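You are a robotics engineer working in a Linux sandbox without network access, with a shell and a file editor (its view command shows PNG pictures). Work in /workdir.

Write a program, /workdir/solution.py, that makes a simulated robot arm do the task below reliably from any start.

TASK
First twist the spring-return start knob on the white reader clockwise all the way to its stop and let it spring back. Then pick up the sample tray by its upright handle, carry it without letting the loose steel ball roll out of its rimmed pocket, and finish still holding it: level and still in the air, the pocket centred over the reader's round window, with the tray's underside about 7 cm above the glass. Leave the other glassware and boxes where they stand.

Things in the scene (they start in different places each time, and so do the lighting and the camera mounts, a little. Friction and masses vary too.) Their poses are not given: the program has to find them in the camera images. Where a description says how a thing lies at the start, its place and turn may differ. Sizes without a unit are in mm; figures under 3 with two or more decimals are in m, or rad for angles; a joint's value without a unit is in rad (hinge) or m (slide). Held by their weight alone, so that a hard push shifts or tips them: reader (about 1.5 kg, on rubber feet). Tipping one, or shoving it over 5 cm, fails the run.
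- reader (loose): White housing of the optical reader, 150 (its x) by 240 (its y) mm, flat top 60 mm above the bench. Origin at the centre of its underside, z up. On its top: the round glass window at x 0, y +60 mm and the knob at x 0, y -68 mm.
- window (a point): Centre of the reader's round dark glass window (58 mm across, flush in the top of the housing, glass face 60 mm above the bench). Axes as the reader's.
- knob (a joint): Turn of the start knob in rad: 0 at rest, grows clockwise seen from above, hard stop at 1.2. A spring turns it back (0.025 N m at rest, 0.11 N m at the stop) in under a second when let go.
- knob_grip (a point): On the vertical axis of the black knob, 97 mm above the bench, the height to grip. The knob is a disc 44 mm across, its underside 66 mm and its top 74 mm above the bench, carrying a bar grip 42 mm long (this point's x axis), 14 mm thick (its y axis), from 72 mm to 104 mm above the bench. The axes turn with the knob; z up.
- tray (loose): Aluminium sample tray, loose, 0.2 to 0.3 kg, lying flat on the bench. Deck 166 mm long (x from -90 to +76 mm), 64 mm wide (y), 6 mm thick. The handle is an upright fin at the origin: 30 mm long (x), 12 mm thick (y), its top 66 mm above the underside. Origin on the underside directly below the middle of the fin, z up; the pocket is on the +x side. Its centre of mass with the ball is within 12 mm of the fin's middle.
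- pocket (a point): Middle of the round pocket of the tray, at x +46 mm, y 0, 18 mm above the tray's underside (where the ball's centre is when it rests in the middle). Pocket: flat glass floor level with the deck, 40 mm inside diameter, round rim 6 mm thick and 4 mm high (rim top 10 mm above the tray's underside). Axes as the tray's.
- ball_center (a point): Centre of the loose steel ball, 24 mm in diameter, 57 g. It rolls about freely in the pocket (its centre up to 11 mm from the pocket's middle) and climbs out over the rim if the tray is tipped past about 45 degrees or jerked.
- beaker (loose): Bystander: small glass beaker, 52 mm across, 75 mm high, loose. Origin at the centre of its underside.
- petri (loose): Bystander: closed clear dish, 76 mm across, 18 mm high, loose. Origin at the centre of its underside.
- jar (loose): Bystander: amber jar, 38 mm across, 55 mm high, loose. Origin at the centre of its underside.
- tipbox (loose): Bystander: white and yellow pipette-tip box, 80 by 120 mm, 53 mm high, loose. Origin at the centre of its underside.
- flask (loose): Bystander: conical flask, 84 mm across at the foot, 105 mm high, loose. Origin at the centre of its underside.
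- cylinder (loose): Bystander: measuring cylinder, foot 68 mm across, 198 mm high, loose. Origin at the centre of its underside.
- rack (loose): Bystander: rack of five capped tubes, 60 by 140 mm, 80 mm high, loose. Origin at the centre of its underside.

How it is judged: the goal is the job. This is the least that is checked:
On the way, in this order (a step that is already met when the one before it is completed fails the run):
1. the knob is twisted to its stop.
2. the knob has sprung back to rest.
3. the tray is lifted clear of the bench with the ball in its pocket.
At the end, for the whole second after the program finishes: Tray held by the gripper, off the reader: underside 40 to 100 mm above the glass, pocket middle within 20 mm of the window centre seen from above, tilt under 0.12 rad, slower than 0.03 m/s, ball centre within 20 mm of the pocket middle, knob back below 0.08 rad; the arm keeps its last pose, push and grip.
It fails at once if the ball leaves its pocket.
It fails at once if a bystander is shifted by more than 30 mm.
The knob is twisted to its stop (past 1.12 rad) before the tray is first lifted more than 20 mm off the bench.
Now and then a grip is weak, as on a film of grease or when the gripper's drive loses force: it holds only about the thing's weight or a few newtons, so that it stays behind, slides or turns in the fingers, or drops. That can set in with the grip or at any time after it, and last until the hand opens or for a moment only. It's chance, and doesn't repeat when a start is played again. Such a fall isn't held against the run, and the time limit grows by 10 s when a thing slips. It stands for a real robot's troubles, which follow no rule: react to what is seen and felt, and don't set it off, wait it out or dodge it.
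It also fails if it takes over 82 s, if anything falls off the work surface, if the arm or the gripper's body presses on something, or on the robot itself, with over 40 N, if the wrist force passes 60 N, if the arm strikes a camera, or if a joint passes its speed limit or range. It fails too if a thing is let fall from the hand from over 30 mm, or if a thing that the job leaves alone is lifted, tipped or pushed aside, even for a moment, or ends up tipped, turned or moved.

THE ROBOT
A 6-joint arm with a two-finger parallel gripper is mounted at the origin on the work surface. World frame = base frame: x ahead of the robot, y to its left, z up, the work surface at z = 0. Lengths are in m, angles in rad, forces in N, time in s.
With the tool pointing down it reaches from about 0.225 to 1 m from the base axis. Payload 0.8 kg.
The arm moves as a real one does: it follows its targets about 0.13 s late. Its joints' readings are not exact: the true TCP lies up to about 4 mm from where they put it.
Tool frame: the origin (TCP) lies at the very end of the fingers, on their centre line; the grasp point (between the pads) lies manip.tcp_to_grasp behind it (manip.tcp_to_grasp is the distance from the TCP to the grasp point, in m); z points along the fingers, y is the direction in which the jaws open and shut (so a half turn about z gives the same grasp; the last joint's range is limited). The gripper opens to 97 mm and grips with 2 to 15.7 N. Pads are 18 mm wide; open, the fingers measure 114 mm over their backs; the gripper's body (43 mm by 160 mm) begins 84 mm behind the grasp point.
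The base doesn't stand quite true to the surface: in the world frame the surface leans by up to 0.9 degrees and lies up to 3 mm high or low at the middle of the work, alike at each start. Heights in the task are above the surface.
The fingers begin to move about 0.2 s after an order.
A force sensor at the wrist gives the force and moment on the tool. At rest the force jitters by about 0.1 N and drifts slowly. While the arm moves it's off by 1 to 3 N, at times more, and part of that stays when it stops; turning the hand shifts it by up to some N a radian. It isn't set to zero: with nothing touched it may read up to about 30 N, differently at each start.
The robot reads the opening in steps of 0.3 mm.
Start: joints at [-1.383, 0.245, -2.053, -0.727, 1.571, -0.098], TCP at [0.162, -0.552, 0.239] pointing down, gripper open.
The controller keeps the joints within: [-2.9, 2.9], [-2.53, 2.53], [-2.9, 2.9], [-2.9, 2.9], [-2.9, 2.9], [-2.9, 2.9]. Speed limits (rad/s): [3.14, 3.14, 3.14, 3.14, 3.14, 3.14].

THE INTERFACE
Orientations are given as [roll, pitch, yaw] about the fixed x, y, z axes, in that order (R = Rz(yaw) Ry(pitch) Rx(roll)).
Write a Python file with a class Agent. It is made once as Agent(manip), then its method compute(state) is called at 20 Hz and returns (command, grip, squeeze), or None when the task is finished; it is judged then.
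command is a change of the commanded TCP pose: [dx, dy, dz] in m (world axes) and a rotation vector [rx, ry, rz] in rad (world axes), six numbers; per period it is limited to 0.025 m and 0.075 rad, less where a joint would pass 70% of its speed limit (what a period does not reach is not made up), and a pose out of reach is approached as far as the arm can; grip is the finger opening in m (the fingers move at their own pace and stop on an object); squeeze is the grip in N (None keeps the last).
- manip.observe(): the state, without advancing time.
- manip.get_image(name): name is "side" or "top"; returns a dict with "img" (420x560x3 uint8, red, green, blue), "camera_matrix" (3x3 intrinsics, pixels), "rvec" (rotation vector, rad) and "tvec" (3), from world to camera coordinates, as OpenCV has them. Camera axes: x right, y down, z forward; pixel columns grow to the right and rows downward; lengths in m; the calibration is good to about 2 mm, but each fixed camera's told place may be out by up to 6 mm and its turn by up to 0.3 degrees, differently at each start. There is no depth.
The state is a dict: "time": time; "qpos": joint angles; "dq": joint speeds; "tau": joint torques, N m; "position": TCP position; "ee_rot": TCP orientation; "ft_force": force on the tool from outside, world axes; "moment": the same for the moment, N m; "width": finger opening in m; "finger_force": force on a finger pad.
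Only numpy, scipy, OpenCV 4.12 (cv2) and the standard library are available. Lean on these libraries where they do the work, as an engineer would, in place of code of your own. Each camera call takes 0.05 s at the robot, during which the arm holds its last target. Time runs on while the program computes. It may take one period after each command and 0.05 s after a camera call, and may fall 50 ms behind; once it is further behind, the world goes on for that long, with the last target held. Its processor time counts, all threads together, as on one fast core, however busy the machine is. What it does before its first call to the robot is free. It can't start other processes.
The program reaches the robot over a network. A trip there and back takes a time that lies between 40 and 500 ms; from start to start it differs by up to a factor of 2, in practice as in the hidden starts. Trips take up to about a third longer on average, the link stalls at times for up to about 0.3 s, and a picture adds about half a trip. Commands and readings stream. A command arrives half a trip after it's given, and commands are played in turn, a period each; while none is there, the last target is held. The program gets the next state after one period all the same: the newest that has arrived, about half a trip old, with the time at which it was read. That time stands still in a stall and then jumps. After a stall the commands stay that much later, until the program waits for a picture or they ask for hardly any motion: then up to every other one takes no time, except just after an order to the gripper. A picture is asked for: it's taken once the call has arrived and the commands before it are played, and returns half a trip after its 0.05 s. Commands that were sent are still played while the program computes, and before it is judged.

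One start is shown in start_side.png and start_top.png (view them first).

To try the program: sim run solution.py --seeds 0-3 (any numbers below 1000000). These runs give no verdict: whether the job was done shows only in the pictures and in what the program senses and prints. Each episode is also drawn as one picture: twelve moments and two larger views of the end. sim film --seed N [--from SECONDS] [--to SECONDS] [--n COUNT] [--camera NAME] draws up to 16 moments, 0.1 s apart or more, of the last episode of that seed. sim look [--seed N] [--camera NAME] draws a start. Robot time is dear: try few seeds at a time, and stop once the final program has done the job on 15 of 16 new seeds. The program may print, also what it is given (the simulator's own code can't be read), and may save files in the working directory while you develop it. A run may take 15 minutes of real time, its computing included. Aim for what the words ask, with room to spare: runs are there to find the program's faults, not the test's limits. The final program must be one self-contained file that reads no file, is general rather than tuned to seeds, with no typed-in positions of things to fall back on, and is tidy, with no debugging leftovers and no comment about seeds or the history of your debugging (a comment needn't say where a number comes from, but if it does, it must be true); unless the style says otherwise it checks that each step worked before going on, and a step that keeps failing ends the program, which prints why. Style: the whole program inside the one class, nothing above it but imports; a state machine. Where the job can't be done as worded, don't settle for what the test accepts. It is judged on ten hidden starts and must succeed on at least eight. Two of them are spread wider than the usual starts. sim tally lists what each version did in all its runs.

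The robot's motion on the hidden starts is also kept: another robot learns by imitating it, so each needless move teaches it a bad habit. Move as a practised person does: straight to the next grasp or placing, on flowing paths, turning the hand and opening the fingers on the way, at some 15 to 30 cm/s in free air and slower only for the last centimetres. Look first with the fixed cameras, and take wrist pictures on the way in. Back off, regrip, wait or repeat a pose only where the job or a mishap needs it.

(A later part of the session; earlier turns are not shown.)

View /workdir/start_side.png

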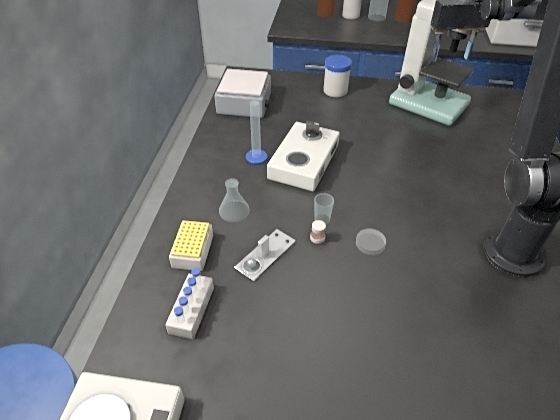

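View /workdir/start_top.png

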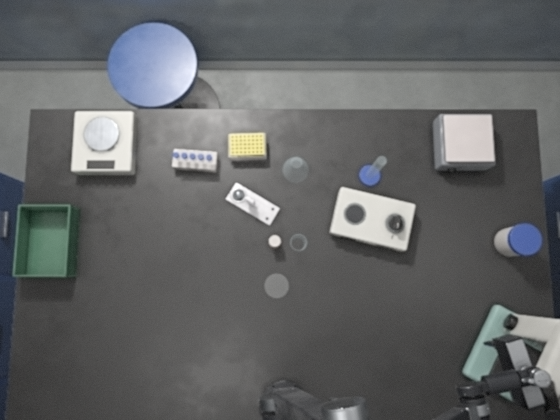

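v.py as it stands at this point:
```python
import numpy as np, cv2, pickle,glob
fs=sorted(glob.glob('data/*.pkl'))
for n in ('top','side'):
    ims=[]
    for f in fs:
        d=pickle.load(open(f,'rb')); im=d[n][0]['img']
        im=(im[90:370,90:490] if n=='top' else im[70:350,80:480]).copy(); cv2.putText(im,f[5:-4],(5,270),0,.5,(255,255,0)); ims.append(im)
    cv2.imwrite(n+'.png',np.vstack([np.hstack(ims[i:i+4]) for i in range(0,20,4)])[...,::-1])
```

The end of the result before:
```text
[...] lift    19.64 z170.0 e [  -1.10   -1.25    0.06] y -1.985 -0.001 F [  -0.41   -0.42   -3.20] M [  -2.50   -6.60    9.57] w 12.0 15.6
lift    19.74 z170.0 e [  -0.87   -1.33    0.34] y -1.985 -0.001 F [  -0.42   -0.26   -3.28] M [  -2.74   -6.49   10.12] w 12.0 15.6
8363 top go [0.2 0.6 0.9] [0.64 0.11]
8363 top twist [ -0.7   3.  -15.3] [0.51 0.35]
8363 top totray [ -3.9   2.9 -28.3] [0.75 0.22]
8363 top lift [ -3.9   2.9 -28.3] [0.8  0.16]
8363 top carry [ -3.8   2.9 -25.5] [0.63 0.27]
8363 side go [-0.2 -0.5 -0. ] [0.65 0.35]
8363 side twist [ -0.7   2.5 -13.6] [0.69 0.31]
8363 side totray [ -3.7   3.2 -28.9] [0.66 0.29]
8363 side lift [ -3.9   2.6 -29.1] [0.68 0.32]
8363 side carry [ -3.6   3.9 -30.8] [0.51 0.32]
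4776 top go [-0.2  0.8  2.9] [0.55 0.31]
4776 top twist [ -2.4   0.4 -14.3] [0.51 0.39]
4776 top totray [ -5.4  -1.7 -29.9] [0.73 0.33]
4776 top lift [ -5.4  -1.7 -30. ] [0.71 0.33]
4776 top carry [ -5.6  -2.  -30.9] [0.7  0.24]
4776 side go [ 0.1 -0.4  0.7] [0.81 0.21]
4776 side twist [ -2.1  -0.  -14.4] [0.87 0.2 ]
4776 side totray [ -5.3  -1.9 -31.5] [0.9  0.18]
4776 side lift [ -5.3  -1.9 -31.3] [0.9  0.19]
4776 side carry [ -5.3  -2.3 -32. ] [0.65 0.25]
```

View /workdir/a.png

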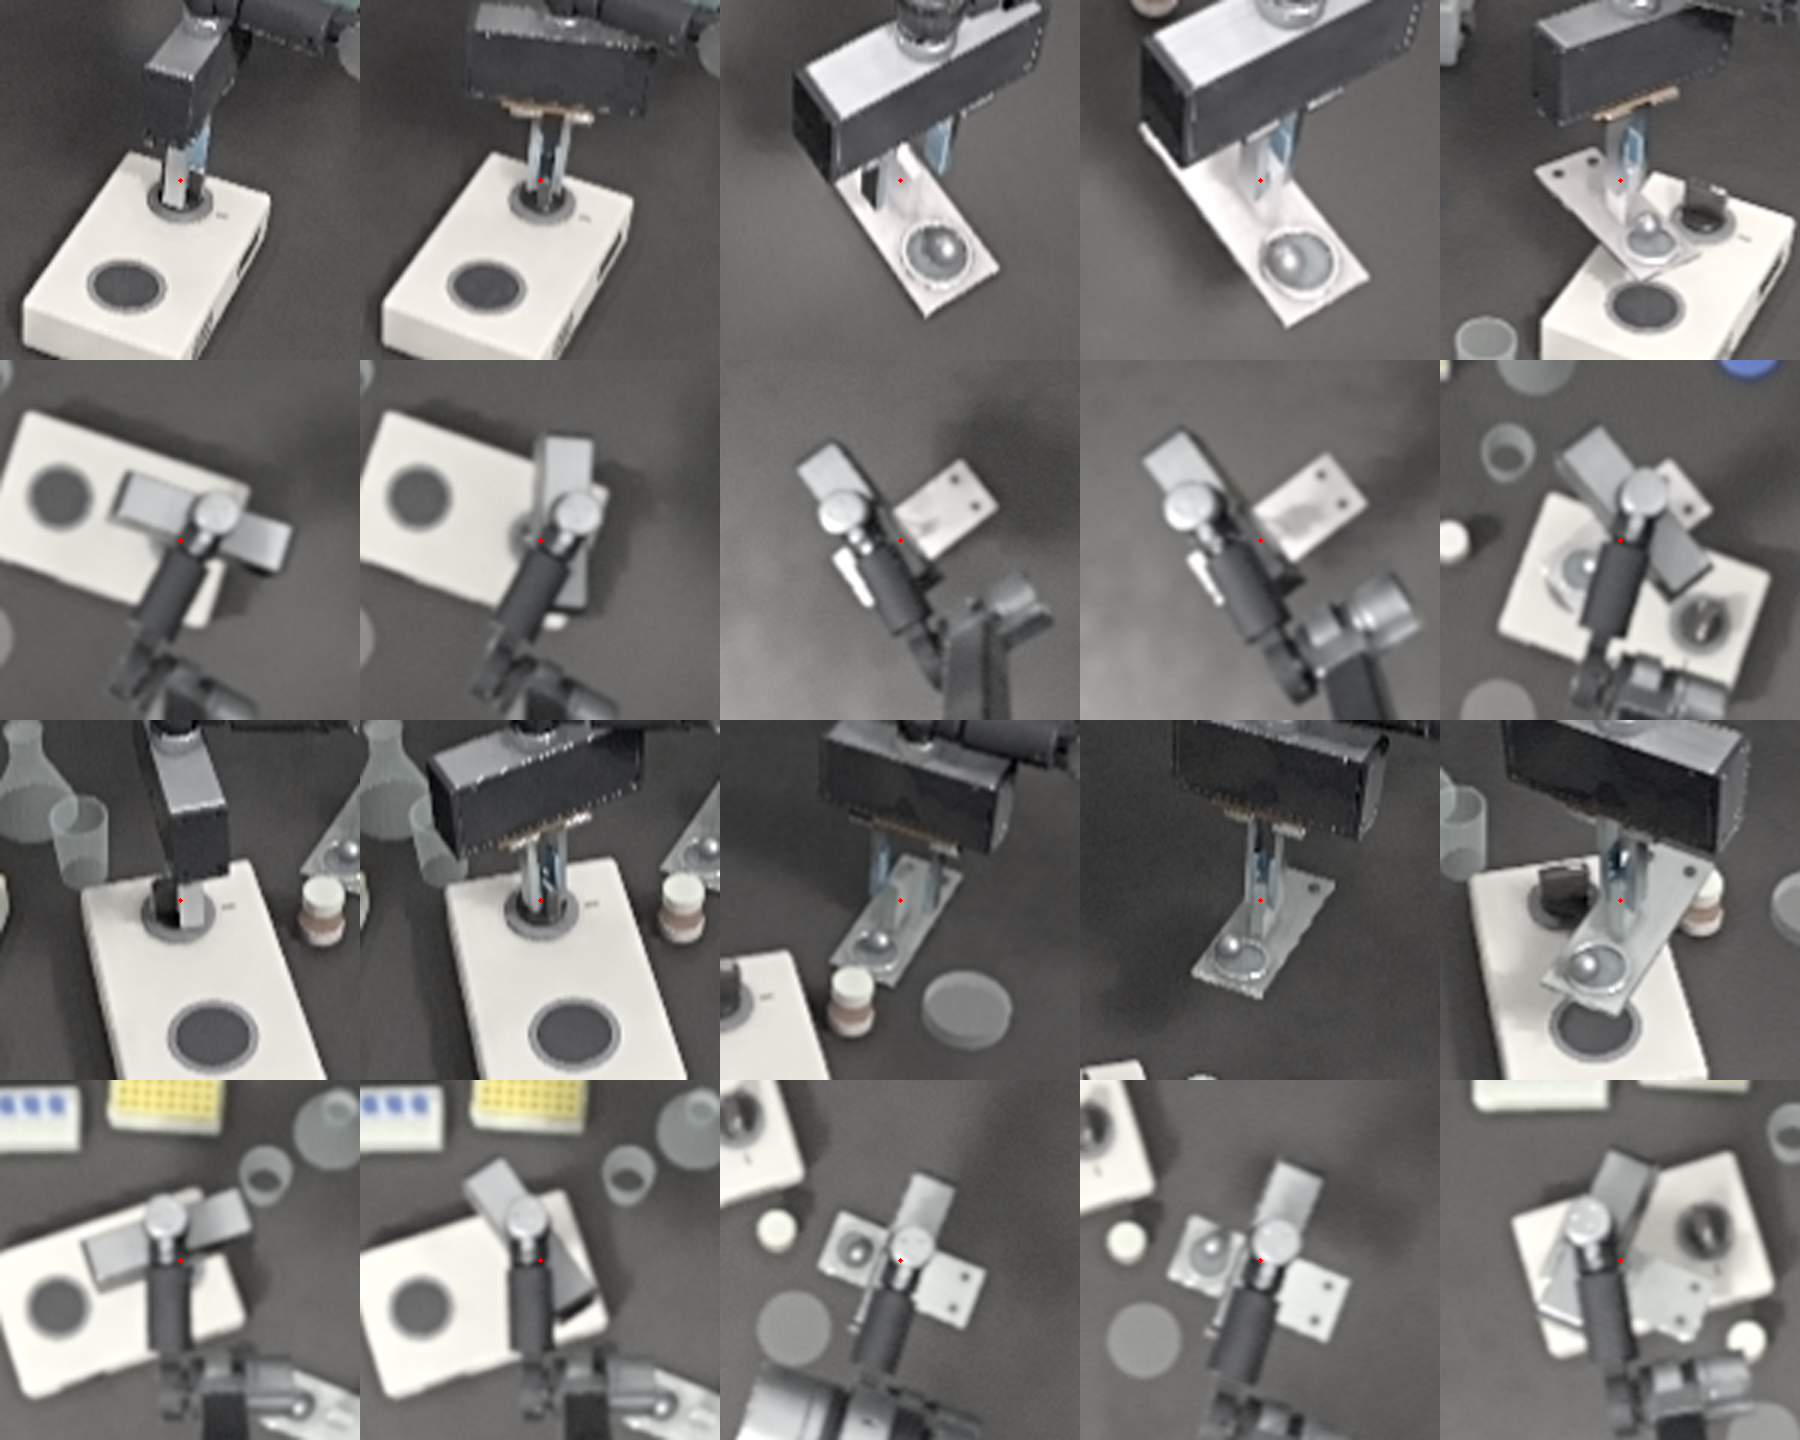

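```bash
cd /workdir; cat > solution.py <<'E'
from collections import deque
from types import SimpleNamespace

import cv2
import numpy as np
from scipy.ndimage import map_coordinates
from scipy.optimize import least_squares


class Agent:
    """Twists the reader's knob, then holds the tray's pocket over the reader's window.

    A state machine: each state is a method that runs once a period.
        survey > reach_knob > grip_knob > twist > release_knob > reach_tray > grip_tray
        > carry > inspect
    After a mishap: rewind (knob), set_down > let_go (tray slipping), find_tray (tray lost).

    A hand pose is [x, y, z, yaw], with the fingers pointing down.
    A thing's pose is [x, y, z, yaw, pitch].
    """

    DT = 0.05
    MAX_TRIES = 4

    # The things, in their own axes.
    READER_TOP = 0.060
    WINDOW = np.array([0.0, 0.060, 0.060])
    KNOB = np.array([0.0, -0.068, 0.097])
    BAR_TOP = 0.104
    BAR_THICKNESS = 0.014
    KNOB_STOP = 1.2
    FIN_THICKNESS = 0.012
    FIN_GRIP = np.array([0.004, 0.0, 0.049])    # about above the centre of mass
    POCKET = np.array([0.046, 0.0, 0.0])
    DECK_MIDDLE = np.array([-0.007, 0.0, 0.0])
    HOVER = 0.070

    # The hand.
    KNOB_OPENING = 0.064    # the bar can spin between the fingers
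    TRAY_OPENING = 0.048    # the fingers' backs are about as wide as the deck
    LIGHT_GRIP = 2.0
    FIRM_GRIP = 15.7
    WRIST_RANGE = 2.6

    # Free air: above everything but the measuring cylinder, which is passed at a distance.
    CLEAR_HEIGHT = 0.138
    CYLINDER_BERTH = 0.050

    # The part of the bench that is searched: corner and size.
    AREA_CORNER = np.array([0.15, -0.62])
    AREA_SIZE = np.array([0.78, 1.24])

    def __init__(self, manip):
        self.manip = manip
        self.reader_model = self.make_model(
            (-0.075, 0.075, 0.120), self.READER_TOP, walled=True, cell=0.006, headings=72,
            discs=[(0.0, 0.060, 0.0355), (0.0, -0.068, 0.0315)])
        self.tray_model = self.make_model(
            (-0.090, 0.076, 0.032), 0.006, walled=False, cell=0.004, headings=60,
            discs=[(-0.072, 0.018, 0.005), (-0.072, -0.018, 0.005)], blots=[(0.046, 0.0, 0.020)])
        self.camera_shift = {"top": np.zeros(3), "side": np.zeros(3)}
        self.reader = self.tray = self.cylinders = self.knob_at_rest = None
        self.knob_checked = False

        self.target = None              # the hand pose commanded so far
        self.plan = np.zeros((0, 4))    # its changes in the periods to come
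        self.opening, self.squeeze = self.KNOB_OPENING, self.LIGHT_GRIP
        self.now = None
        self.forces = deque(maxlen=4)
        self.free_force = np.zeros(3)   # what the wrist reads with nothing touched
        self.tries = {}
        self.enter(self.survey)

    # ------------------------------------------------------------------ state machine

    def compute(self, state):
        self.now = state
        self.forces.append(state["ft_force"])
        if self.target is None:
            self.target = np.r_[state["position"], state["ee_rot"][2]]
        while self.state is not None:
            self.tick += 1
            self.state()
            if self.tick >= 0:      # a state just entered runs in the same period
                break
        if self.state is None:
            return None
        step = self.plan[0] if len(self.plan) else np.zeros(4)
        self.plan = self.plan[1:]
        self.target = self.target + step
        return [*step[:3], 0.0, 0.0, step[3]], self.opening, self.squeeze

    def enter(self, state, **memo):
        """Goes to a state (None ends the program); memo is what that state keeps in mind."""
        self.state, self.tick, self.memo = state, -1, SimpleNamespace(**memo)

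    def retry(self, step, why, state, **memo):
        """Goes on with a recovery, or ends the program if this step keeps failing."""
        self.tries[step] = self.tries.get(step, 1) + 1
        if self.tries[step] > self.MAX_TRIES:
            print(f"Giving up on the {step}: {why}.")
            self.enter(None)
        else:
            print(f"{self.now['time']:.1f} s: {why}; trying again.")
            self.enter(state, **memo)

    def survey(self):
        """Finds the reader, the tray and the measuring cylinder."""
        top, side = self.look()
        reader, quality = self.search(top, self.reader_model)
        if quality < 0.6:
            return self.retry("survey", "the reader is not to be seen", self.survey)

        # Each camera's told place is a little out: take the mean and shift both to agree on it.
        from_side, quality = self.fit([side], self.reader_model, reader, reach=8)
        if quality > 0.5:
            half_gap = np.r_[from_side[:2] - reader[:2], 0.0] / 2
            for view, shift in ((top, half_gap), (side, -half_gap)):
                self.camera_shift[view.name] += shift
                view.centre += shift
            reader[:3] += half_gap

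        tray, quality = self.search(top, self.tray_model)
        if quality < 0.6:
            return self.retry("survey", "the tray is not to be seen", self.survey)
        self.reader, self.tray = reader, tray
        self.cylinders = self.find_cylinders(top)
        self.knob_at_rest = [self.knob_patch(view, 0.0) for view in (top, side)]
        self.enter(self.reach_knob)

    def reach_knob(self):
        if self.tick == 0:
            goal = self.hand_pose(self.reader, self.KNOB)
            goal[3] = self.grasp_yaw(goal[3], [(goal, 0.0), (goal, -self.KNOB_STOP - 0.15)])
            self.reach(goal)
        if self.arrived():
            self.enter(self.grip_knob)

    def grip_knob(self):
        """Closes lightly and lets the bar centre the hand."""
        if self.tick == 0:
            self.opening, self.squeeze = 0.0, self.LIGHT_GRIP
            self.memo.centred = False
        width = self.now["width"]
        if self.tick <= 4:      # the fingers have not begun to move
            self.free_force = self.force()
            return
        jaw = self.jaw_axis()
        push = (self.now["ft_force"] - self.free_force) @ jaw
        on_bar = abs(width - self.BAR_THICKNESS) < 0.002 and self.now["finger_force"] > 1.0
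        if on_bar and not len(self.plan):
            self.enter(self.twist)
        elif abs(push) > 2.0 and not len(self.plan):
            off_centre = np.clip((width - self.BAR_THICKNESS) / 2, 0.001, 0.008)
            self.add(np.r_[np.sign(push) * off_centre * jaw, 0.0], self.profile(0.3, 0.2))
        elif self.tick > 50:
            self.retry("knob", "the fingers did not close on the bar", self.rewind, turn=0.0)

    def twist(self):
        """Turns clockwise, yielding sideways to the knob's axis, until the stop is felt."""
        memo = self.memo
        if self.tick == 0:
            self.squeeze = self.FIRM_GRIP
            memo.start, memo.spring, memo.rest = self.target.copy(), [], 0
            self.add([0, 0, 0, -self.KNOB_STOP - 0.04], self.profile(1.7, 0.6))
        self.yield_sideways(memo.start)

        # A bar that lags behind the hand prises the pads (18 mm wide) apart.
        lag = max(self.now["width"] - self.BAR_THICKNESS, 0.0) / 0.018
        turn = self.wrap(memo.start[3] - self.now["ee_rot"][2])
        torque = self.now["moment"][2]
        if turn < self.KNOB_STOP - 0.06:
            memo.spring = memo.spring[-2:] + [torque]
        if turn - lag > self.KNOB_STOP - 0.04 and torque - np.mean(memo.spring) > 0.12:
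            self.plan = self.plan[:0]
            return self.enter(self.release_knob)

        ordered = memo.start[3] - self.target[3]
        memo.rest = 0 if len(self.plan) else memo.rest + 1
        if lag > 0.25 or lag < 0.01 and self.now["width"] < self.BAR_THICKNESS / 2:
            self.retry("knob", "the grip on the knob gave way", self.rewind, turn=ordered)
        elif memo.rest > 6 and ordered > self.KNOB_STOP + 0.13:
            self.retry("knob", "the knob's stop was not felt", self.rewind, turn=ordered)
        elif memo.rest > 6:
            self.add([0, 0, 0, -0.05], self.profile(0.25, 0.15))

    def rewind(self):
        """Lets the knob go and turns the hand back for a new grip."""
        if self.tick == 0:
            self.plan = self.plan[:0]
            self.opening = self.KNOB_OPENING
            self.add([0, 0, 0, self.memo.turn], self.profile(1.3, 0.5), delay=8)
        if self.arrived():
            self.enter(self.grip_knob)

    def release_knob(self):
        self.opening = self.KNOB_OPENING
        if self.now["width"] > self.BAR_THICKNESS + 0.004:
            self.enter(self.reach_tray)
        elif self.tick > 40:
            self.retry("knob", "the fingers do not open", self.release_knob)

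    def reach_tray(self):
        if self.tick == 0:
            goal = self.hand_pose(self.tray, self.FIN_GRIP)
            window = self.place(self.reader, self.WINDOW)
            goal[3] = self.grasp_yaw(goal[3], [(goal, 0.0), (window, 0.0)])
            self.reach(goal)
        if self.now["position"][2] > self.BAR_TOP + 0.015:
            self.opening = self.TRAY_OPENING
        if self.arrived():
            self.enter(self.grip_tray)

    def grip_tray(self):
        """Closes on the fin. The time that the fingers take is used to check on the knob."""
        if self.tick == 0:
            self.opening, self.squeeze = 0.0, self.FIRM_GRIP
            return
        if self.tick == 1:
            self.free_force = self.force()
        if not self.knob_checked:
            views = self.look()
            self.track_reader(views)
            self.knob_checked = self.knob_is_back(views)
            if not self.knob_checked:
                self.retry("spring-back", "the knob is not seen at rest", self.grip_tray)
        elif self.on_fin() and self.grip_is_firm():
            self.enter(self.carry)
        elif self.tick > 24:
            self.retry("tray", "no firm grip on the fin", self.let_go)

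    def carry(self):
        """Lifts the tray and brings its pocket over the window, minding the grip."""
        memo = self.memo
        if self.tick == 0:
            self.pickup = self.target.copy()
            self.plan_carry()
            memo.weak = 0
        memo.weak = 0 if self.grip_is_firm() else memo.weak + 1
        if self.now["width"] < self.FIN_THICKNESS / 2:
            self.retry("tray", "the tray has left the fingers", self.find_tray)
        elif memo.weak > 2:
            self.retry("tray", "the grip has weakened", self.set_down, sag=0.0)
        elif self.arrived(tolerance=0.003):
            self.enter(self.inspect)

    def inspect(self):
        """Checks in both cameras that the tray hangs level, its pocket over the window."""
        if len(self.plan) or self.tick < 2:
            return
        views = self.look()
        self.now = self.manip.observe()
        if not self.on_fin():
            return self.retry("tray", "the tray has left the fingers", self.find_tray)
        expected = self.held_pose(self.target)
        tray, quality = self.find_held_tray(views, expected)
        sag = (self.place(expected, self.FIN_GRIP) - self.place(tray, self.FIN_GRIP))[2]
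        miss = (self.place(self.reader, self.WINDOW) - self.place(tray, self.POCKET))[:2]
        if quality < 0.35:
            self.retry("tray", "the tray is not seen in the hand", self.set_down, sag=0.0)
        elif abs(tray[4]) > 0.06 or sag > 0.010 or not self.grip_is_firm():
            self.retry("tray", "the tray has slipped in the fingers", self.set_down, sag=sag)
        elif np.linalg.norm(miss) > 0.009:
            self.add([*miss, 0, 0], self.profile(0.5, 0.3))
            self.add(np.zeros(4), self.profile(0.75, 0.3))
            self.retry("centring", "the pocket is off the window", self.inspect)
        else:
            print(f"Done: pocket {np.linalg.norm(miss) * 1e3:.0f} mm off the window, underside "
                  f"{(tray[2] - self.READER_TOP) * 1e3:.0f} mm above it, tilt {tray[4]:.2f} rad.")
            self.enter(None)

    def set_down(self):
        """Puts a slipping tray on the nearer safe place: where it came from, or the reader."""
        memo = self.memo
        if self.tick == 0:
            self.brake()
            here = self.goal()
            on_reader = self.hand_over(self.DECK_MIDDLE, self.WINDOW - [0, 0.004, 0], here[3])
            memo.spot = min((self.pickup, on_reader), key=lambda p: np.hypot(*(p - here)[:2]))
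            above = memo.spot + [0, 0, max(memo.sag, 0.0) + 0.012, 0]
            above[2] = min(above[2], max(here[2], memo.spot[2]))
            if np.hypot(*(above - here)[:2]) < 0.015:
                self.add(above - here, self.profile(abs(above - here)[2] / 0.15 + 0.4, 0.4))
            else:
                self.travel(above, here[2], entry=here[2] - 0.025, speed=0.25, ramp=0.6)
        landed = (self.force() - self.free_force)[2] > 3.0
        if self.now["width"] < self.FIN_THICKNESS / 2:
            self.enter(self.find_tray)
        elif landed and self.target[2] < memo.spot[2] + 0.035 or self.target[2] < memo.spot[2] - 0.004:
            self.plan = self.plan[:0]
            self.tray = self.held_pose(np.r_[self.target[:2], memo.spot[2], self.target[3]])
            self.enter(self.let_go)
        elif len(self.plan) < 3:
            self.add([0, 0, -0.025 * self.DT, 0], np.ones(1))

    def let_go(self):
        """Opens the hand round the fin of the resting tray, for a new grip."""
        self.opening = self.TRAY_OPENING
        if self.now["width"] > self.TRAY_OPENING - 0.004 or self.tick > 40:
            self.enter(self.find_tray, near=self.tray)

    def find_tray(self):
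        """Looks for the tray below the hand, and failing that all over the bench."""
        memo = self.memo
        if self.tick == 0:
            self.brake()
            self.opening = self.TRAY_OPENING
            if not hasattr(memo, "near"):
                memo.near = self.held_pose(np.r_[self.now["position"], self.target[3]])
        if not self.arrived() or self.now["width"] < self.TRAY_OPENING - 0.004 and self.tick < 40:
            return
        views = self.look()
        self.track_reader(views)
        if memo.near is None:
            tray, quality = self.search(views[0], self.tray_model)
        else:
            tray, quality = self.find_resting_tray(views, memo.near)
        if quality > 0.55:
            self.tray = tray
            return self.enter(self.reach_tray)
        if memo.near is not None:       # draw the hand up and back, out of the cameras' way
            aside = self.target.copy()
            aside[:2] *= max(1 - 0.2 / np.hypot(*aside[:2]), 0.3 / np.hypot(*aside[:2]))
            aside[2] = 0.28
            self.travel(aside, aside[2])
        self.retry("search", "the tray is not seen lying flat", self.find_tray, near=None)

    # ------------------------------------------------------------------ touch

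    def force(self):
        return np.mean(self.forces, axis=0)

    def jaw_axis(self):
        return np.array([-np.sin(self.target[3]), np.cos(self.target[3]), 0.0])

    def on_fin(self):
        return abs(self.now["width"] - self.FIN_THICKNESS) < 0.003

    def grip_is_firm(self):
        return self.now["finger_force"] > 0.6 * self.FIRM_GRIP

    def yield_sideways(self, origin):
        """Gives way to a level push on the fingers, up to 12 mm from origin."""
        push = (self.now["ft_force"] - self.free_force)[:2]
        size = np.linalg.norm(push)
        if size > 1.5 and len(self.plan):
            step = push / size * min(size - 1.5, 4.0) * 0.0015 * self.DT
            if np.linalg.norm(self.target[:2] + step - origin[:2]) < 0.012:
                self.plan[0, :2] += step

    # ------------------------------------------------------------------ motion

    @staticmethod
    def wrap(angle):
        return (angle + np.pi) % (2 * np.pi) - np.pi

    def profile(self, duration, ramp):
        """The shares of a move per period: smooth ramps with a steady speed between."""
        ramp_ticks = max(round(ramp / self.DT), 1)
        steady_ticks = max(round(duration / self.DT) - ramp_ticks + 1, 1)
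        shares = np.convolve(np.ones(steady_ticks), np.hanning(ramp_ticks + 2)[1:-1])
        return shares / shares.sum()

    def add(self, change, shares, delay=0):
        """Lays a move over those already planned; moves that overlap blend into one path."""
        end = delay + len(shares)
        self.plan = np.pad(self.plan, ((0, max(end - len(self.plan), 0)), (0, 0)))
        self.plan[delay:end] += np.outer(shares, change)

    def brake(self):
        if len(self.plan):
            self.plan = np.outer(np.hanning(14)[7:-1], self.plan[0])

    def goal(self):
        return self.target + self.plan.sum(axis=0)

    def arrived(self, tolerance=0.008):
        error = np.linalg.norm(self.now["position"] - self.target[:3])
        self.memo.idle = 0 if len(self.plan) else getattr(self.memo, "idle", 0) + 1
        return self.memo.idle > 0 and error < tolerance or self.memo.idle > 14

    def travel(self, goal, height, leave=0.0, entry=np.inf, bow=(0, 0), speed=0.28, ramp=0.6):
        """Up to height, across and down to goal in one sweep, turning the hand on the way.

        The hand keeps within a few mm of the upright through the start until it is above leave,
        and of that through the goal once it is below entry. bow bends the path sideways.
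        """
        start = self.goal()
        change = goal - start
        distance = max(np.hypot(*change[:2]), 1e-4)
        across = self.profile(max(distance / speed, abs(change[3]) / 1.2) + ramp, ramp)
        done = np.cumsum(across)
        begin = 0
        rise = max(height - start[2], 0.0)
        if rise > 0:
            up = self.profile(rise / 0.17 + 0.5, 0.5)
            self.add([0, 0, rise, 0], up)
            out = np.searchsorted(start[2] + rise * np.cumsum(up), min(leave, height - 0.005))
            begin = max(out - np.searchsorted(done * distance, 0.004), 0)
        self.add(change * [1, 1, 0, 1], across, begin)
        self.add([*bow, 0, 0], np.diff(4 * done * (1 - done), prepend=0.0), begin)

        drop = start[2] + rise - goal[2]
        last = min(drop, 0.020)     # the last centimetres are taken more slowly
        quick, slow = self.profile((drop - last) / 0.17 + 0.5, 0.5), self.profile(0.65, 0.35)
        down = np.r_[quick * (drop - last), np.zeros(len(slow) - 7)]
        down[-len(slow):] += slow * last
        enters = np.searchsorted(np.cumsum(down), start[2] + rise - entry)
        over = begin + np.searchsorted(done * distance, distance - 0.004)
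        self.add([0, 0, -1, 0], down, max(over - enters, 0))

    def reach(self, goal):
        """Brings the open hand down round an upright grip at goal."""
        change = goal - self.target
        if np.hypot(*change[:2]) < 0.015 and abs(change[3]) < 0.3:     # already over it
            self.add(change, self.profile(abs(change[2]) / 0.13 + 0.5, 0.4))
            return
        fingers = np.array([[0.0, y, 0.0] for y in (-0.04, 0.0, 0.04)])
        bow, _ = self.route([goal], fingers)
        self.travel(goal, self.CLEAR_HEIGHT, leave=self.BAR_TOP + 0.012,
                    entry=max(goal[2] + 0.035, 0.100), bow=bow)

    def plan_carry(self):
        """Keeps the tray's heading unless the measuring cylinder is in the way."""
        spot = self.WINDOW + [0, 0, self.HOVER]
        goals = [self.hand_over(self.POCKET, spot, self.target[3] + turn)
                 for turn in (0.0, 0.4, -0.4, 0.8, -0.8, 1.3, -1.3)]
        goals = goals[:1] + [g for g in goals[1:] if abs(self.wrist_angle(g, g[3])) < self.WRIST_RANGE]
        deck = self.place(self.tray, self.tray_model.points) - self.target[:3]
        bow, goal = self.route(goals, self.place(np.r_[0, 0, 0, -self.target[3], 0], deck))
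        underside_to_hand = self.target[2] - self.tray[2]
        self.travel(goal, self.CLEAR_HEIGHT + underside_to_hand, leave=0.100 + underside_to_hand,
                    bow=bow, speed=0.24, ramp=0.9)

    def route(self, goals, footprint):
        """The least bow, and the first of goals, that take footprint clear of the cylinder."""
        done = np.linspace(0, 1, 25)[:, None]
        options = []
        for rank, goal in enumerate(goals):
            change = goal - self.target
            sideways = np.array([-change[1], change[0]]) / max(np.hypot(*change[:2]), 1e-4)
            for depth in (0.0, 0.04, -0.04, 0.08, -0.08, 0.14, -0.14):
                poses = np.c_[self.target + done * change, np.zeros(len(done))]
                poses[:, :2] += 4 * done * (1 - done) * depth * sideways
                swept = self.place(poses, footprint)[..., :2]
                gaps = np.full(len(done), self.CYLINDER_BERTH)
                for cylinder in self.cylinders:
                    gaps = np.minimum(gaps, np.linalg.norm(swept - cylinder, axis=-1).min(axis=1))
                cost = 0.01 * rank + abs(depth) + 30 * (gaps[0] - gaps.min())
                options.append((cost, depth * sideways, goal))
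        return min(options, key=lambda option: option[0])[1:]

    @staticmethod
    def wrist_angle(position, yaw):
        """About where the last joint stands for a hand at this position and yaw."""
        return np.arctan2(position[1], position[0]) - 0.1 - yaw

    def grasp_yaw(self, yaw, uses):
        """The nearest yaw for this grasp that the wrist allows at each (position, turn) of uses."""
        def cost(option):
            wrist = max(abs(self.wrist_angle(position, option + turn)) for position, turn in uses)
            return abs(option - self.target[3]) + 100 * max(wrist - self.WRIST_RANGE, 0.0)
        return min(self.wrap(yaw) + np.pi * np.arange(-2, 3), key=cost)

    def hand_pose(self, thing, grip):
        """The hand pose that has the pads at a point of a thing."""
        return np.r_[self.place(thing, grip) - [0, 0, self.manip.tcp_to_grasp], thing[3]]

    def held_pose(self, hand):
        """The tray's pose for a hand pose, if it sits in the hand as it was picked up."""
        pose = np.r_[0.0, 0.0, 0.0, self.tray[3] + hand[3] - self.pickup[3], 0.0]
        pose[:3] = hand[:3] + [0, 0, self.manip.tcp_to_grasp] - self.place(pose, self.FIN_GRIP)
        return pose

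    def hand_over(self, tray_point, reader_point, yaw):
        """The hand pose that brings a point of the held tray to a point of the reader."""
        offset = self.place(self.held_pose(np.r_[0, 0, 0, yaw]), tray_point)
        return np.r_[self.place(self.reader, reader_point) - offset, yaw]

    # ------------------------------------------------------------------ sight

    @staticmethod
    def place(poses, points):
        """World positions of a thing's points, for one pose or an array of poses."""
        x, y, z, yaw, pitch = np.moveaxis(poses, -1, 0)[(...,) + (None,) * (points.ndim - 1)]
        along = points[..., 0] * np.cos(pitch) + points[..., 2] * np.sin(pitch)
        up = points[..., 2] * np.cos(pitch) - points[..., 0] * np.sin(pitch)
        return np.stack([x + along * np.cos(yaw) - points[..., 1] * np.sin(yaw),
                         y + along * np.sin(yaw) + points[..., 1] * np.cos(yaw), z + up], axis=-1)

    @staticmethod
    def project(view, points):
        rays = (points - view.centre) @ view.matrix.T
        return rays[..., :2] / np.maximum(rays[..., 2:], 1e-3)

    @staticmethod
    def gradient(image):
        return np.dstack([cv2.Sobel(image, -1, 1, 0), cv2.Sobel(image, -1, 0, 1)]) / 8

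    def edge_field(self, grey):
        """Edge directions, about as strong in dim as in bright light."""
        field = self.gradient(np.log(cv2.GaussianBlur(grey, (0, 0), 0.8) + 20))
        return field / (np.linalg.norm(field, axis=2, keepdims=True) + 0.03)

    def make_model(self, box, height, walled, cell, headings, discs, blots=()):
        """Edges of a light rectangle (x from, x to, half width) with dark discs (x, y, radius).

        Holds points along the edges, with normals towards the dark, and a search kernel for each
        heading. Blots are discs too vague for anything but the search.
        """
        x0, x1, half = box
        edges = [(x, s * half, 0, s) for s in (1, -1) for x in np.arange(x0 + 0.008, x1 - 0.007, 0.006)]
        edges += [(x, y, s, 0) for x, s in ((x0, -1), (x1, 1))
                  for y in np.arange(0.006 - half, half - 0.005, 0.004)]
        outline_count = len(edges)
        for x, y, radius in discs:
            for angle in np.linspace(0, 2 * np.pi, max(8, int(radius * 1200)), endpoint=False):
                c, s = np.cos(angle), np.sin(angle)
                edges.append((x + radius * c, y + radius * s, -c, -s))
        edges = np.array(edges)

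        cells = int(np.hypot(max(-x0, x1), half) / cell) + 3
        u, v = np.meshgrid(*[np.arange(-cells, cells + 1) * cell] * 2)
        kernels = []
        for yaw in np.linspace(0, 2 * np.pi, headings, endpoint=False):
            x, y = u * np.cos(yaw) + v * np.sin(yaw), v * np.cos(yaw) - u * np.sin(yaw)
            depth = np.min([x - x0, x1 - x, half - abs(y)]
                           + [np.hypot(x - a, y - b) - r for a, b, r in [*discs, *blots]], axis=0)
            kernel = self.gradient(np.clip(depth / cell + 0.5, 0, 1).astype(np.float32))
            kernels.append((yaw, cv2.split(kernel / np.linalg.norm(kernel, axis=2).sum())))
        return SimpleNamespace(
            points=np.c_[edges[:, :2], np.full(len(edges), height)],
            normals=np.c_[edges[:, 2:], np.zeros(len(edges))],
            outline=np.arange(len(edges)) < outline_count,
            height=height, walled=walled, cell=cell, kernels=kernels)

    def look(self):
        """Takes the top and the side picture."""
        views = []
        for name in ("top", "side"):
            shot = self.manip.get_image(name)
            turn = cv2.Rodrigues(np.asarray(shot["rvec"], float))[0]
            view = SimpleNamespace(
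                name=name, image=shot["img"], matrix=shot["camera_matrix"] @ turn,
                centre=self.camera_shift[name] - turn.T @ np.ravel(shot["tvec"]),
                grey=cv2.cvtColor(shot["img"], cv2.COLOR_RGB2GRAY).astype(np.float32))
            view.smooth = cv2.GaussianBlur(view.grey, (0, 0), 0.7)
            view.free = self.free_pixels(view)
            views.append(view)
        return views

    def free_pixels(self, view):
        """A mask of the pixels that fingers, gripper body and wrist leave in sight."""
        position, spread = self.now["position"], self.now["width"] / 2
        hand = np.r_[position, self.target[3], 0.0]
        arm = np.r_[position, self.wrist_angle(position, 0.0), 0.0]
        mask = np.ones(view.grey.shape, np.uint8)
        for pose, xs, ys, zs in (
                (hand, (-0.014, 0.014), (spread - 0.003, spread + 0.014), (-0.003, 0.095)),
                (hand, (-0.014, 0.014), (-spread - 0.014, 0.003 - spread), (-0.003, 0.095)),
                (hand, (-0.027, 0.027), (-0.086, 0.086), (0.088, 0.165)),
                (arm, (-0.200, 0.030), (-0.032, 0.032), (0.165, 0.250))):
            corners = self.place(pose, np.array([(x, y, z) for x in xs for y in ys for z in zs]))
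            cv2.fillConvexPoly(mask, cv2.convexHull(self.project(view, corners).astype(np.int32)), 0)
        return mask

    def flatten(self, view, image, corner, height, cell, size, yaw=0.0):
        """The picture as seen from straight above on a level plane, size in cells."""
        c, s = cell * np.cos(yaw), cell * np.sin(yaw)
        plane = np.c_[[c, s, 0], [-s, c, 0], np.r_[corner, height] - view.centre]
        return cv2.warpPerspective(image, view.matrix @ plane, tuple(map(int, size)),
                                   flags=cv2.INTER_LINEAR | cv2.WARP_INVERSE_MAP,
                                   borderMode=cv2.BORDER_REPLICATE)

    def search(self, view, model):
        """Finds a thing anywhere on the bench. Returns its pose and the quality of the fit."""
        flat = self.flatten(view, view.image, self.AREA_CORNER, model.height, model.cell,
                            self.AREA_SIZE / model.cell)
        field = cv2.split(self.edge_field(flat.min(axis=2).astype(np.float32)))
        peaks = []
        for yaw, kernel in model.kernels:
            scores = sum(cv2.filter2D(f, -1, k) for f, k in zip(field, kernel))
            _, score, _, cell = cv2.minMaxLoc(scores)
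            peaks.append((score, np.r_[self.AREA_CORNER + model.cell * np.array(cell), 0, yaw, 0]))
        peaks.sort(key=lambda peak: -peak[0])
        tried, fits = [], []
        for score, pose in peaks:
            known = any(np.hypot(*(pose - p)[:2]) < 0.03 and np.cos(pose[3] - p[3]) > 0.8 for p in tried)
            if not known and score > peaks[0][0] - 0.12 and len(tried) < 4:
                tried.append(pose)
                fitted, quality = self.fit([view], model, pose)
                fits.append((fitted, (score + quality) / 2))
        return max(fits, key=lambda fit: fit[1])

    def image_edges(self, view, model, poses):
        """Pixels of the model's edge points, their unit normals in the picture, which show."""
        pixels = self.project(view, self.place(poses, model.points))
        ahead = model.points + 0.001 * np.cross(model.normals, [0, 0, 1])
        tangents = self.project(view, self.place(poses, ahead)) - pixels
        normals = tangents[..., ::-1] * [1, -1]
        normals /= np.linalg.norm(normals, axis=-1, keepdims=True)
        last = np.array(view.free.shape[::-1]) - 1
        index = np.clip(np.rint(pixels), 0, last).astype(int)
        shown = (view.free[index[..., 1], index[..., 0]] > 0) & ((index > 0) & (index < last)).all(axis=-1)
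        return pixels, normals, shown, index

    def fit(self, views, model, pose, reach=4, slack=(1, 1, 0, 1, 0), any_ground=False):
        """Refines a pose on the edges within reach pixels.

        slack is how far each part of the pose may be expected to move (0: fixed); any_ground lets
        the outline be darker than what is behind it. Returns the pose and the share of edge
        points in sight that agree with it.
        """
        slack = np.array(slack, float)
        loose = slack > 0
        start = np.array(pose, float)

        def moved(change):
            result = start.copy()
            result[loose] += change
            return result

        def misses(change):
            return np.concatenate([
                ((self.project(view, self.place(moved(change), points)) - found) * normals).sum(axis=1)
                for view, points, found, normals in matches])

        change = np.zeros(loose.sum())
        for span in (reach, min(reach, 3), 2):
            matches, in_sight = [], 0
            for view in views:
                pixels, normals, shown, _ = self.image_edges(view, model, moved(change))
                if model.walled:    # where a wall faces the camera, the top's edge hardly shows
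                    outward = self.place(start * [0, 0, 0, 1, 1], model.normals)
                    facing = (outward * (view.centre - self.place(start, model.points))).sum(axis=1) > 0
                    shown &= ~(facing & model.outline)
                offsets, found = self.edge_offsets(view, pixels, normals, span, model.outline & any_ground)
                use = shown & found
                in_sight += shown.sum()
                matches.append((view, model.points[use], (pixels + normals * offsets[:, None])[use], normals[use]))
            change = least_squares(lambda c: np.r_[misses(c), 0.3 * c / slack[loose]], change,
                                   loss="cauchy", f_scale=span / 5, x_scale=0.01, xtol=1e-3, ftol=1e-3).x
        agreeing = (abs(misses(change)) < 0.8).sum()
        return moved(change), agreeing / max(in_sight, 0.4 * len(model.points) * len(views))

    @staticmethod
    def edge_offsets(view, pixels, normals, span, either_way):
        """Along each normal, the offset of the steepest fall in brightness, and if there is one."""
        steps = np.arange(-span - 0.5, span + 0.6, 0.25)
        line = pixels[:, None] + normals[:, None] * steps[:, None]
        grey = map_coordinates(view.smooth, [line[..., 1], line[..., 0]], order=1, mode="nearest")
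        fall = grey[:, :-4] - grey[:, 4:]
        fall = np.where(either_way[:, None], abs(fall), fall)
        best, peak = fall.argmax(axis=1), fall.max(axis=1)
        near = abs(np.arange(fall.shape[1]) - best[:, None]) < 6
        weights = np.maximum(fall - 0.6 * peak[:, None], 0) * near
        offsets = weights @ steps[2:-2] / (weights.sum(axis=1) + 1e-9)
        return offsets, (peak > 4) & (best > 0) & (best < fall.shape[1] - 1)

    def best_tray_pose(self, views, poses):
        """Of many poses, the one whose edges show best."""
        model = self.tray_model
        sparse = SimpleNamespace(points=model.points[::2], normals=model.normals[::2])
        scores = np.zeros(len(poses))
        for view in views:
            _, normals, shown, index = self.image_edges(view, sparse, poses)
            field = self.edge_field(view.grey)[index[..., 1], index[..., 0]]
            fall = -(field * normals).sum(axis=-1)
            match = np.where(model.outline[::2], fall ** 2, 1.5 * fall * abs(fall))
            scores += np.where(shown, match, 0.3).mean(axis=1)
        return poses[scores.argmax()]

    @staticmethod
    def grid(*ranges):
        """All combinations of values from (first, last, count) ranges, one to a row."""
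        return np.stack(np.meshgrid(*[np.linspace(*r) for r in ranges]), axis=-1).reshape(-1, len(ranges))

    def find_held_tray(self, views, expected):
        """The tray's pose in the hand, where it may have slid down or turned about the pads."""
        poses = expected + self.grid((-0.008, 0.008, 5), (-0.008, 0.008, 5), (-0.024, 0.004, 8),
                                     (0, 0, 1), (-0.42, 0.42, 15))
        level = poses * [1, 1, 1, 1, 0]
        poses[:, :3] += self.place(level, self.FIN_GRIP) - self.place(poses, self.FIN_GRIP)
        return self.fit(views, self.tray_model, self.best_tray_pose(views, poses), reach=3,
                        slack=(0.02, 0.02, 0.02, 0.02, 0.3), any_ground=True)

    def find_resting_tray(self, views, near):
        """The tray's pose if it lies flat about there, on the bench or on the reader."""
        over_reader = np.hypot(*(near - self.reader)[:2]) < 0.16 and near[2] > self.READER_TOP / 2
        fits = []
        for height in (0.0, self.READER_TOP) if over_reader else (0.0,):
            span = 0.015 if near[2] < height + 0.005 else 0.055
            count = round(span / 0.0025) + 1
            poses = np.r_[near[:2], height, near[3], 0] + self.grid(
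                (-span, span, count), (-span, span, count), (0, 0, 1), (-0.4, 0.4, 11), (0, 0, 1))
            tray, quality = self.fit(views, self.tray_model, self.best_tray_pose(views, poses), reach=3,
                                     slack=(0.02, 0.02, 0.004, 0.1, 0), any_ground=True)
            tray[2] = height
            fits.append((tray, quality))
        return max(fits, key=lambda fit: fit[1])

    def track_reader(self, views):
        """Follows the reader, which the twist may have moved a little."""
        reader, quality = self.fit(views, self.reader_model, self.reader, reach=5)
        if quality > 0.4:
            self.reader = reader

    def find_cylinders(self, view):
        """Places of round blue things as large as the measuring cylinder's foot."""
        cell = 0.003
        flat = self.flatten(view, view.image, self.AREA_CORNER, 0.005, cell, self.AREA_SIZE / cell).astype(int)
        blue = (flat[..., 2] - flat[..., 0] > 35).astype(np.uint8)
        places = []
        for contour in cv2.findContours(blue, cv2.RETR_EXTERNAL, cv2.CHAIN_APPROX_SIMPLE)[0]:
            middle, radius = cv2.minEnclosingCircle(contour)
            if 0.026 < radius * cell < 0.048 and cv2.contourArea(contour) > 0.45 * np.pi * radius ** 2:
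                places.append(self.AREA_CORNER + cell * np.array(middle))
        return places

    def knob_patch(self, view, turn):
        """The picture of the bar's top, in the axes of a knob turned by so much."""
        cell, cells = 0.002, 23
        frame = np.r_[self.place(self.reader, self.KNOB), self.reader[3] - turn, 0.0]
        corner = self.place(frame, np.array([-1.0, -1.0, 0.0]) * cell * (cells // 2))[:2]
        return self.flatten(view, view.grey, corner, self.BAR_TOP, cell, (cells, cells), frame[3])

    def knob_is_back(self, views):
        """True if to one of the cameras the knob looks as it did at the start, and unturned."""
        for view, at_rest in zip(views, self.knob_at_rest):
            likeness = [cv2.matchTemplate(self.knob_patch(view, turn), at_rest[1:-1, 1:-1],
                                          cv2.TM_CCOEFF_NORMED).max() for turn in (0.0, 0.3, 0.7, 1.2)]
            if likeness[0] > 0.85 and np.argmax(likeness) == 0:
                return True
        return False
E
cat > off.py <<'E'
import numpy as np,pickle,glob,time,cv2
from solution import Agent
class M:
    tcp_to_grasp=.0115
    def __init__(s,d,st): s.d=d; s.st=st
    def get_image(s,n): return s.d[n]
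    def observe(s): return s.st
if __name__=='__main__':
  for f in sorted(glob.glob('data/*.pkl')):
    d=pickle.load(open(f,'rb')); a=Agent(M({n:d[n][0] for n in('top','side')},d['st']))
    q=[]; of=a.fit; os_=a.search
    def fit(*x,**k): r=of(*x,**k); q.append('%.2f'%r[1]); return r
    def se(*x,**k): r=os_(*x,**k); q.append('S%.2f'%r[1]); return r
    a.fit=fit; a.search=se
    t=time.process_time(); a.compute(d['st'])
    print(f[5:-4],a.state.__name__,np.round(a.reader[[0,1,3]],3),np.round(a.tray[[0,1,3]],3),np.round(a.cylinders,3),*q,'t%.2f'%(time.process_time()-t),len(a.plan),np.round(np.linalg.norm(a.plan[:,:3],axis=1).max()*20,2))
E
python3 off.py
```

```text
c00 reach_knob [0.538 0.151 0.057] [ 0.459 -0.233  3.682] [[ 0.764 -0.338]] 0.73 0.66 S0.79 0.88 1.00 S0.89 t1.15 73 0.31
c01 reach_knob [ 0.505 -0.121  5.991] [0.449 0.132 0.683] [[ 0.7   -0.305]] 0.74 0.54 S0.80 0.78 0.98 S0.87 t0.81 55 0.31
c02 reach_knob [0.576 0.133 0.314] [ 0.438 -0.1    1.159] [[ 0.754 -0.322]] 0.78 0.68 S0.81 0.94 1.00 S0.90 t0.70 74 0.32
c03 reach_knob [ 0.478 -0.126  5.94 ] [0.452 0.336 2.245] [[ 0.755 -0.256]] 0.85 0.64 S0.85 0.71 0.91 S0.84 t1.00 53 0.31
d0306 reach_knob [0.612 0.135 6.053] [ 0.56  -0.173  0.025] [[ 0.688 -0.284]] 0.88 0.67 S0.87 0.80 0.89 S0.84 t0.77 74 0.32
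d0941 reach_knob [ 0.516 -0.178  0.198] [0.552 0.137 5.753] [[ 0.712 -0.304]] 0.68 0.61 S0.77 0.82 0.91 S0.86 t0.85 54 0.31
d1207 reach_knob [ 0.531 -0.241  5.984] [0.586 0.1   2.082] [[ 0.755 -0.266]] 0.84 0.65 S0.84 0.71 1.00 S0.90 t0.76 50 0.32
d3114 reach_knob [ 0.551 -0.145  6.191] [0.52  0.218 1.47 ] [[ 0.695 -0.293]] 0.83 0.61 S0.84 0.83 1.00 S0.89 t0.91 56 0.32
d3594 reach_knob [0.597 0.167 6.175] [ 0.493 -0.326  3.247] [[ 0.725 -0.342]] 0.74 0.65 S0.80 0.92 1.00 S0.89 t0.93 76 0.31
d3990 reach_knob [0.46  0.305 6.131] [ 0.623 -0.218  2.37 ] [[ 0.747 -0.331]] 0.87 0.64 S0.86 0.85 1.00 S0.88 t1.09 80 0.32
d4626 reach_knob [0.619 0.294 0.193] [ 0.577 -0.282  4.545] [[ 0.712 -0.282]] 0.72 0.59 S0.79 0.83 1.00 S0.88 t1.06 85 0.32
d4882 reach_knob [0.636 0.184 5.988] [ 0.401 -0.309  3.77 ] [[ 0.706 -0.259]] 0.71 0.66 S0.77 0.72 1.00 S0.90 t1.08 78 0.32
d5130 reach_knob [0.46  0.196 6.116] [ 0.658 -0.076  2.066] [[ 0.728 -0.333]] 0.91 0.61 S0.87 0.91 0.94 S0.85 t1.00 73 0.31
d6200 reach_knob [ 0.63  -0.174  5.963] [0.507 0.305 1.764] [[ 0.747 -0.287]] 0.97 0.66 S0.89 0.87 1.00 S0.90 t1.05 59 0.31
d6968 reach_knob [0.627 0.199 0.254] [ 0.589 -0.173  3.428] [[ 0.729 -0.315]] 0.85 0.69 S0.86 0.94 1.00 S0.88 t0.98 80 0.32
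d7288 reach_knob [ 0.532 -0.326  6.034] [0.534 0.159 4.62 ] [[ 0.721 -0.266]] 0.78 0.61 S0.81 0.72 0.99 S0.88 t0.95 48 0.31
d7448 reach_knob [0.43  0.287 5.978] [ 0.425 -0.281  1.842] [[ 0.704 -0.325]] 0.95 0.75 S0.90 0.74 0.85 S0.80 t0.97 78 0.32
d7450 reach_knob [ 0.413 -0.17   6.196] [0.514 0.288 5.856] [[ 0.741 -0.318]] 0.88 0.62 S0.85 0.86 1.00 S0.90 t0.99 48 0.32
d7523 reach_knob [0.535 0.139 6.09 ] [ 0.543 -0.105  5.892] [[ 0.711 -0.317]] 0.85 0.61 S0.85 0.89 1.00 S0.90 t1.02 71 0.32
d9424 reach_knob [ 0.392 -0.322  5.954] [0.611 0.246 0.734] [[ 0.718 -0.317]] 0.84 0.65 S0.85 0.80 0.99 S0.89 t1.09 39 0.31
```

```bash
cd /workdir; for r in "0.0335 0.0295" "0.0325 0.029" "0.034 0.030"; do set -- $r; sed -i -E "s/discs=\[\(0.0, 0.060, [0-9.]+\), \(0.0, -0.068, [0-9.]+\)\]/discs=[(0.0, 0.060, $1), (0.0, -0.068, $2)]/" solution.py; echo $r; python3 off.py | sed -E 's/.*\]\] //' | cut -c1-22 | paste - - - -; done
```

```text
0.0335 0.0295
0.87 0.65 S0.86 0.78 1	0.88 0.55 S0.87 0.78 0	0.97 0.68 S0.91 0.82 1	0.95 0.65 S0.91 0.74 0
1.00 0.65 S0.93 0.69 0	0.71 0.67 S0.79 0.74 0	1.00 0.64 S0.92 0.79 1	0.97 0.58 S0.92 0.79 1
0.97 0.62 S0.92 0.70 1	0.99 0.62 S0.93 0.85 1	0.96 0.60 S0.91 0.69 1	0.81 0.64 S0.83 0.81 1
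0.99 0.58 S0.91 0.77 0	0.97 0.66 S0.89 0.83 1	0.97 0.70 S0.92 0.81 1	0.88 0.59 S0.86 0.78 0
0.97 0.76 S0.91 0.74 0	0.95 0.60 S0.89 0.84 1	0.98 0.62 S0.92 0.76 1	0.97 0.61 S0.92 0.83 0
0.0325 0.029
0.93 0.67 S0.89 0.77 1	0.90 0.56 S0.88 0.75 0	0.98 0.67 S0.92 0.73 1	0.96 0.66 S0.92 0.73 0
1.00 0.66 S0.93 0.69 0	0.86 0.69 S0.86 0.75 0	0.99 0.61 S0.92 0.79 1	0.96 0.57 S0.91 0.76 1
0.95 0.64 S0.91 0.69 1	0.99 0.60 S0.93 0.86 1	0.94 0.58 S0.90 0.73 1	0.93 0.65 S0.89 0.81 1
0.95 0.60 S0.90 0.73 0	0.94 0.67 S0.87 0.77 1	0.98 0.71 S0.93 0.78 1	0.92 0.67 S0.88 0.79 0
0.95 0.76 S0.90 0.77 0	0.89 0.59 S0.87 0.84 1	0.95 0.63 S0.91 0.74 1	0.97 0.60 S0.91 0.82 0
0.034 0.030
0.82 0.65 S0.84 0.78 1	0.86 0.54 S0.86 0.77 0	0.93 0.67 S0.89 0.85 1	0.94 0.66 S0.90 0.74 0
1.00 0.65 S0.93 0.71 0	0.70 0.66 S0.78 0.76 0	0.99 0.64 S0.91 0.80 1	0.98 0.58 S0.92 0.81 1
0.95 0.62 S0.91 0.75 1	1.00 0.57 S0.93 0.85 1	0.93 0.61 S0.89 0.69 1	0.75 0.64 S0.80 0.82 1
1.00 0.59 S0.92 0.81 0	0.98 0.67 S0.90 0.85 1	0.95 0.71 S0.91 0.84 1	0.87 0.61 S0.86 0.77 0
0.99 0.76 S0.92 0.75 0	0.97 0.60 S0.91 0.86 1	0.99 0.57 S0.93 0.79 1	0.99 0.63 S0.92 0.82 0
```

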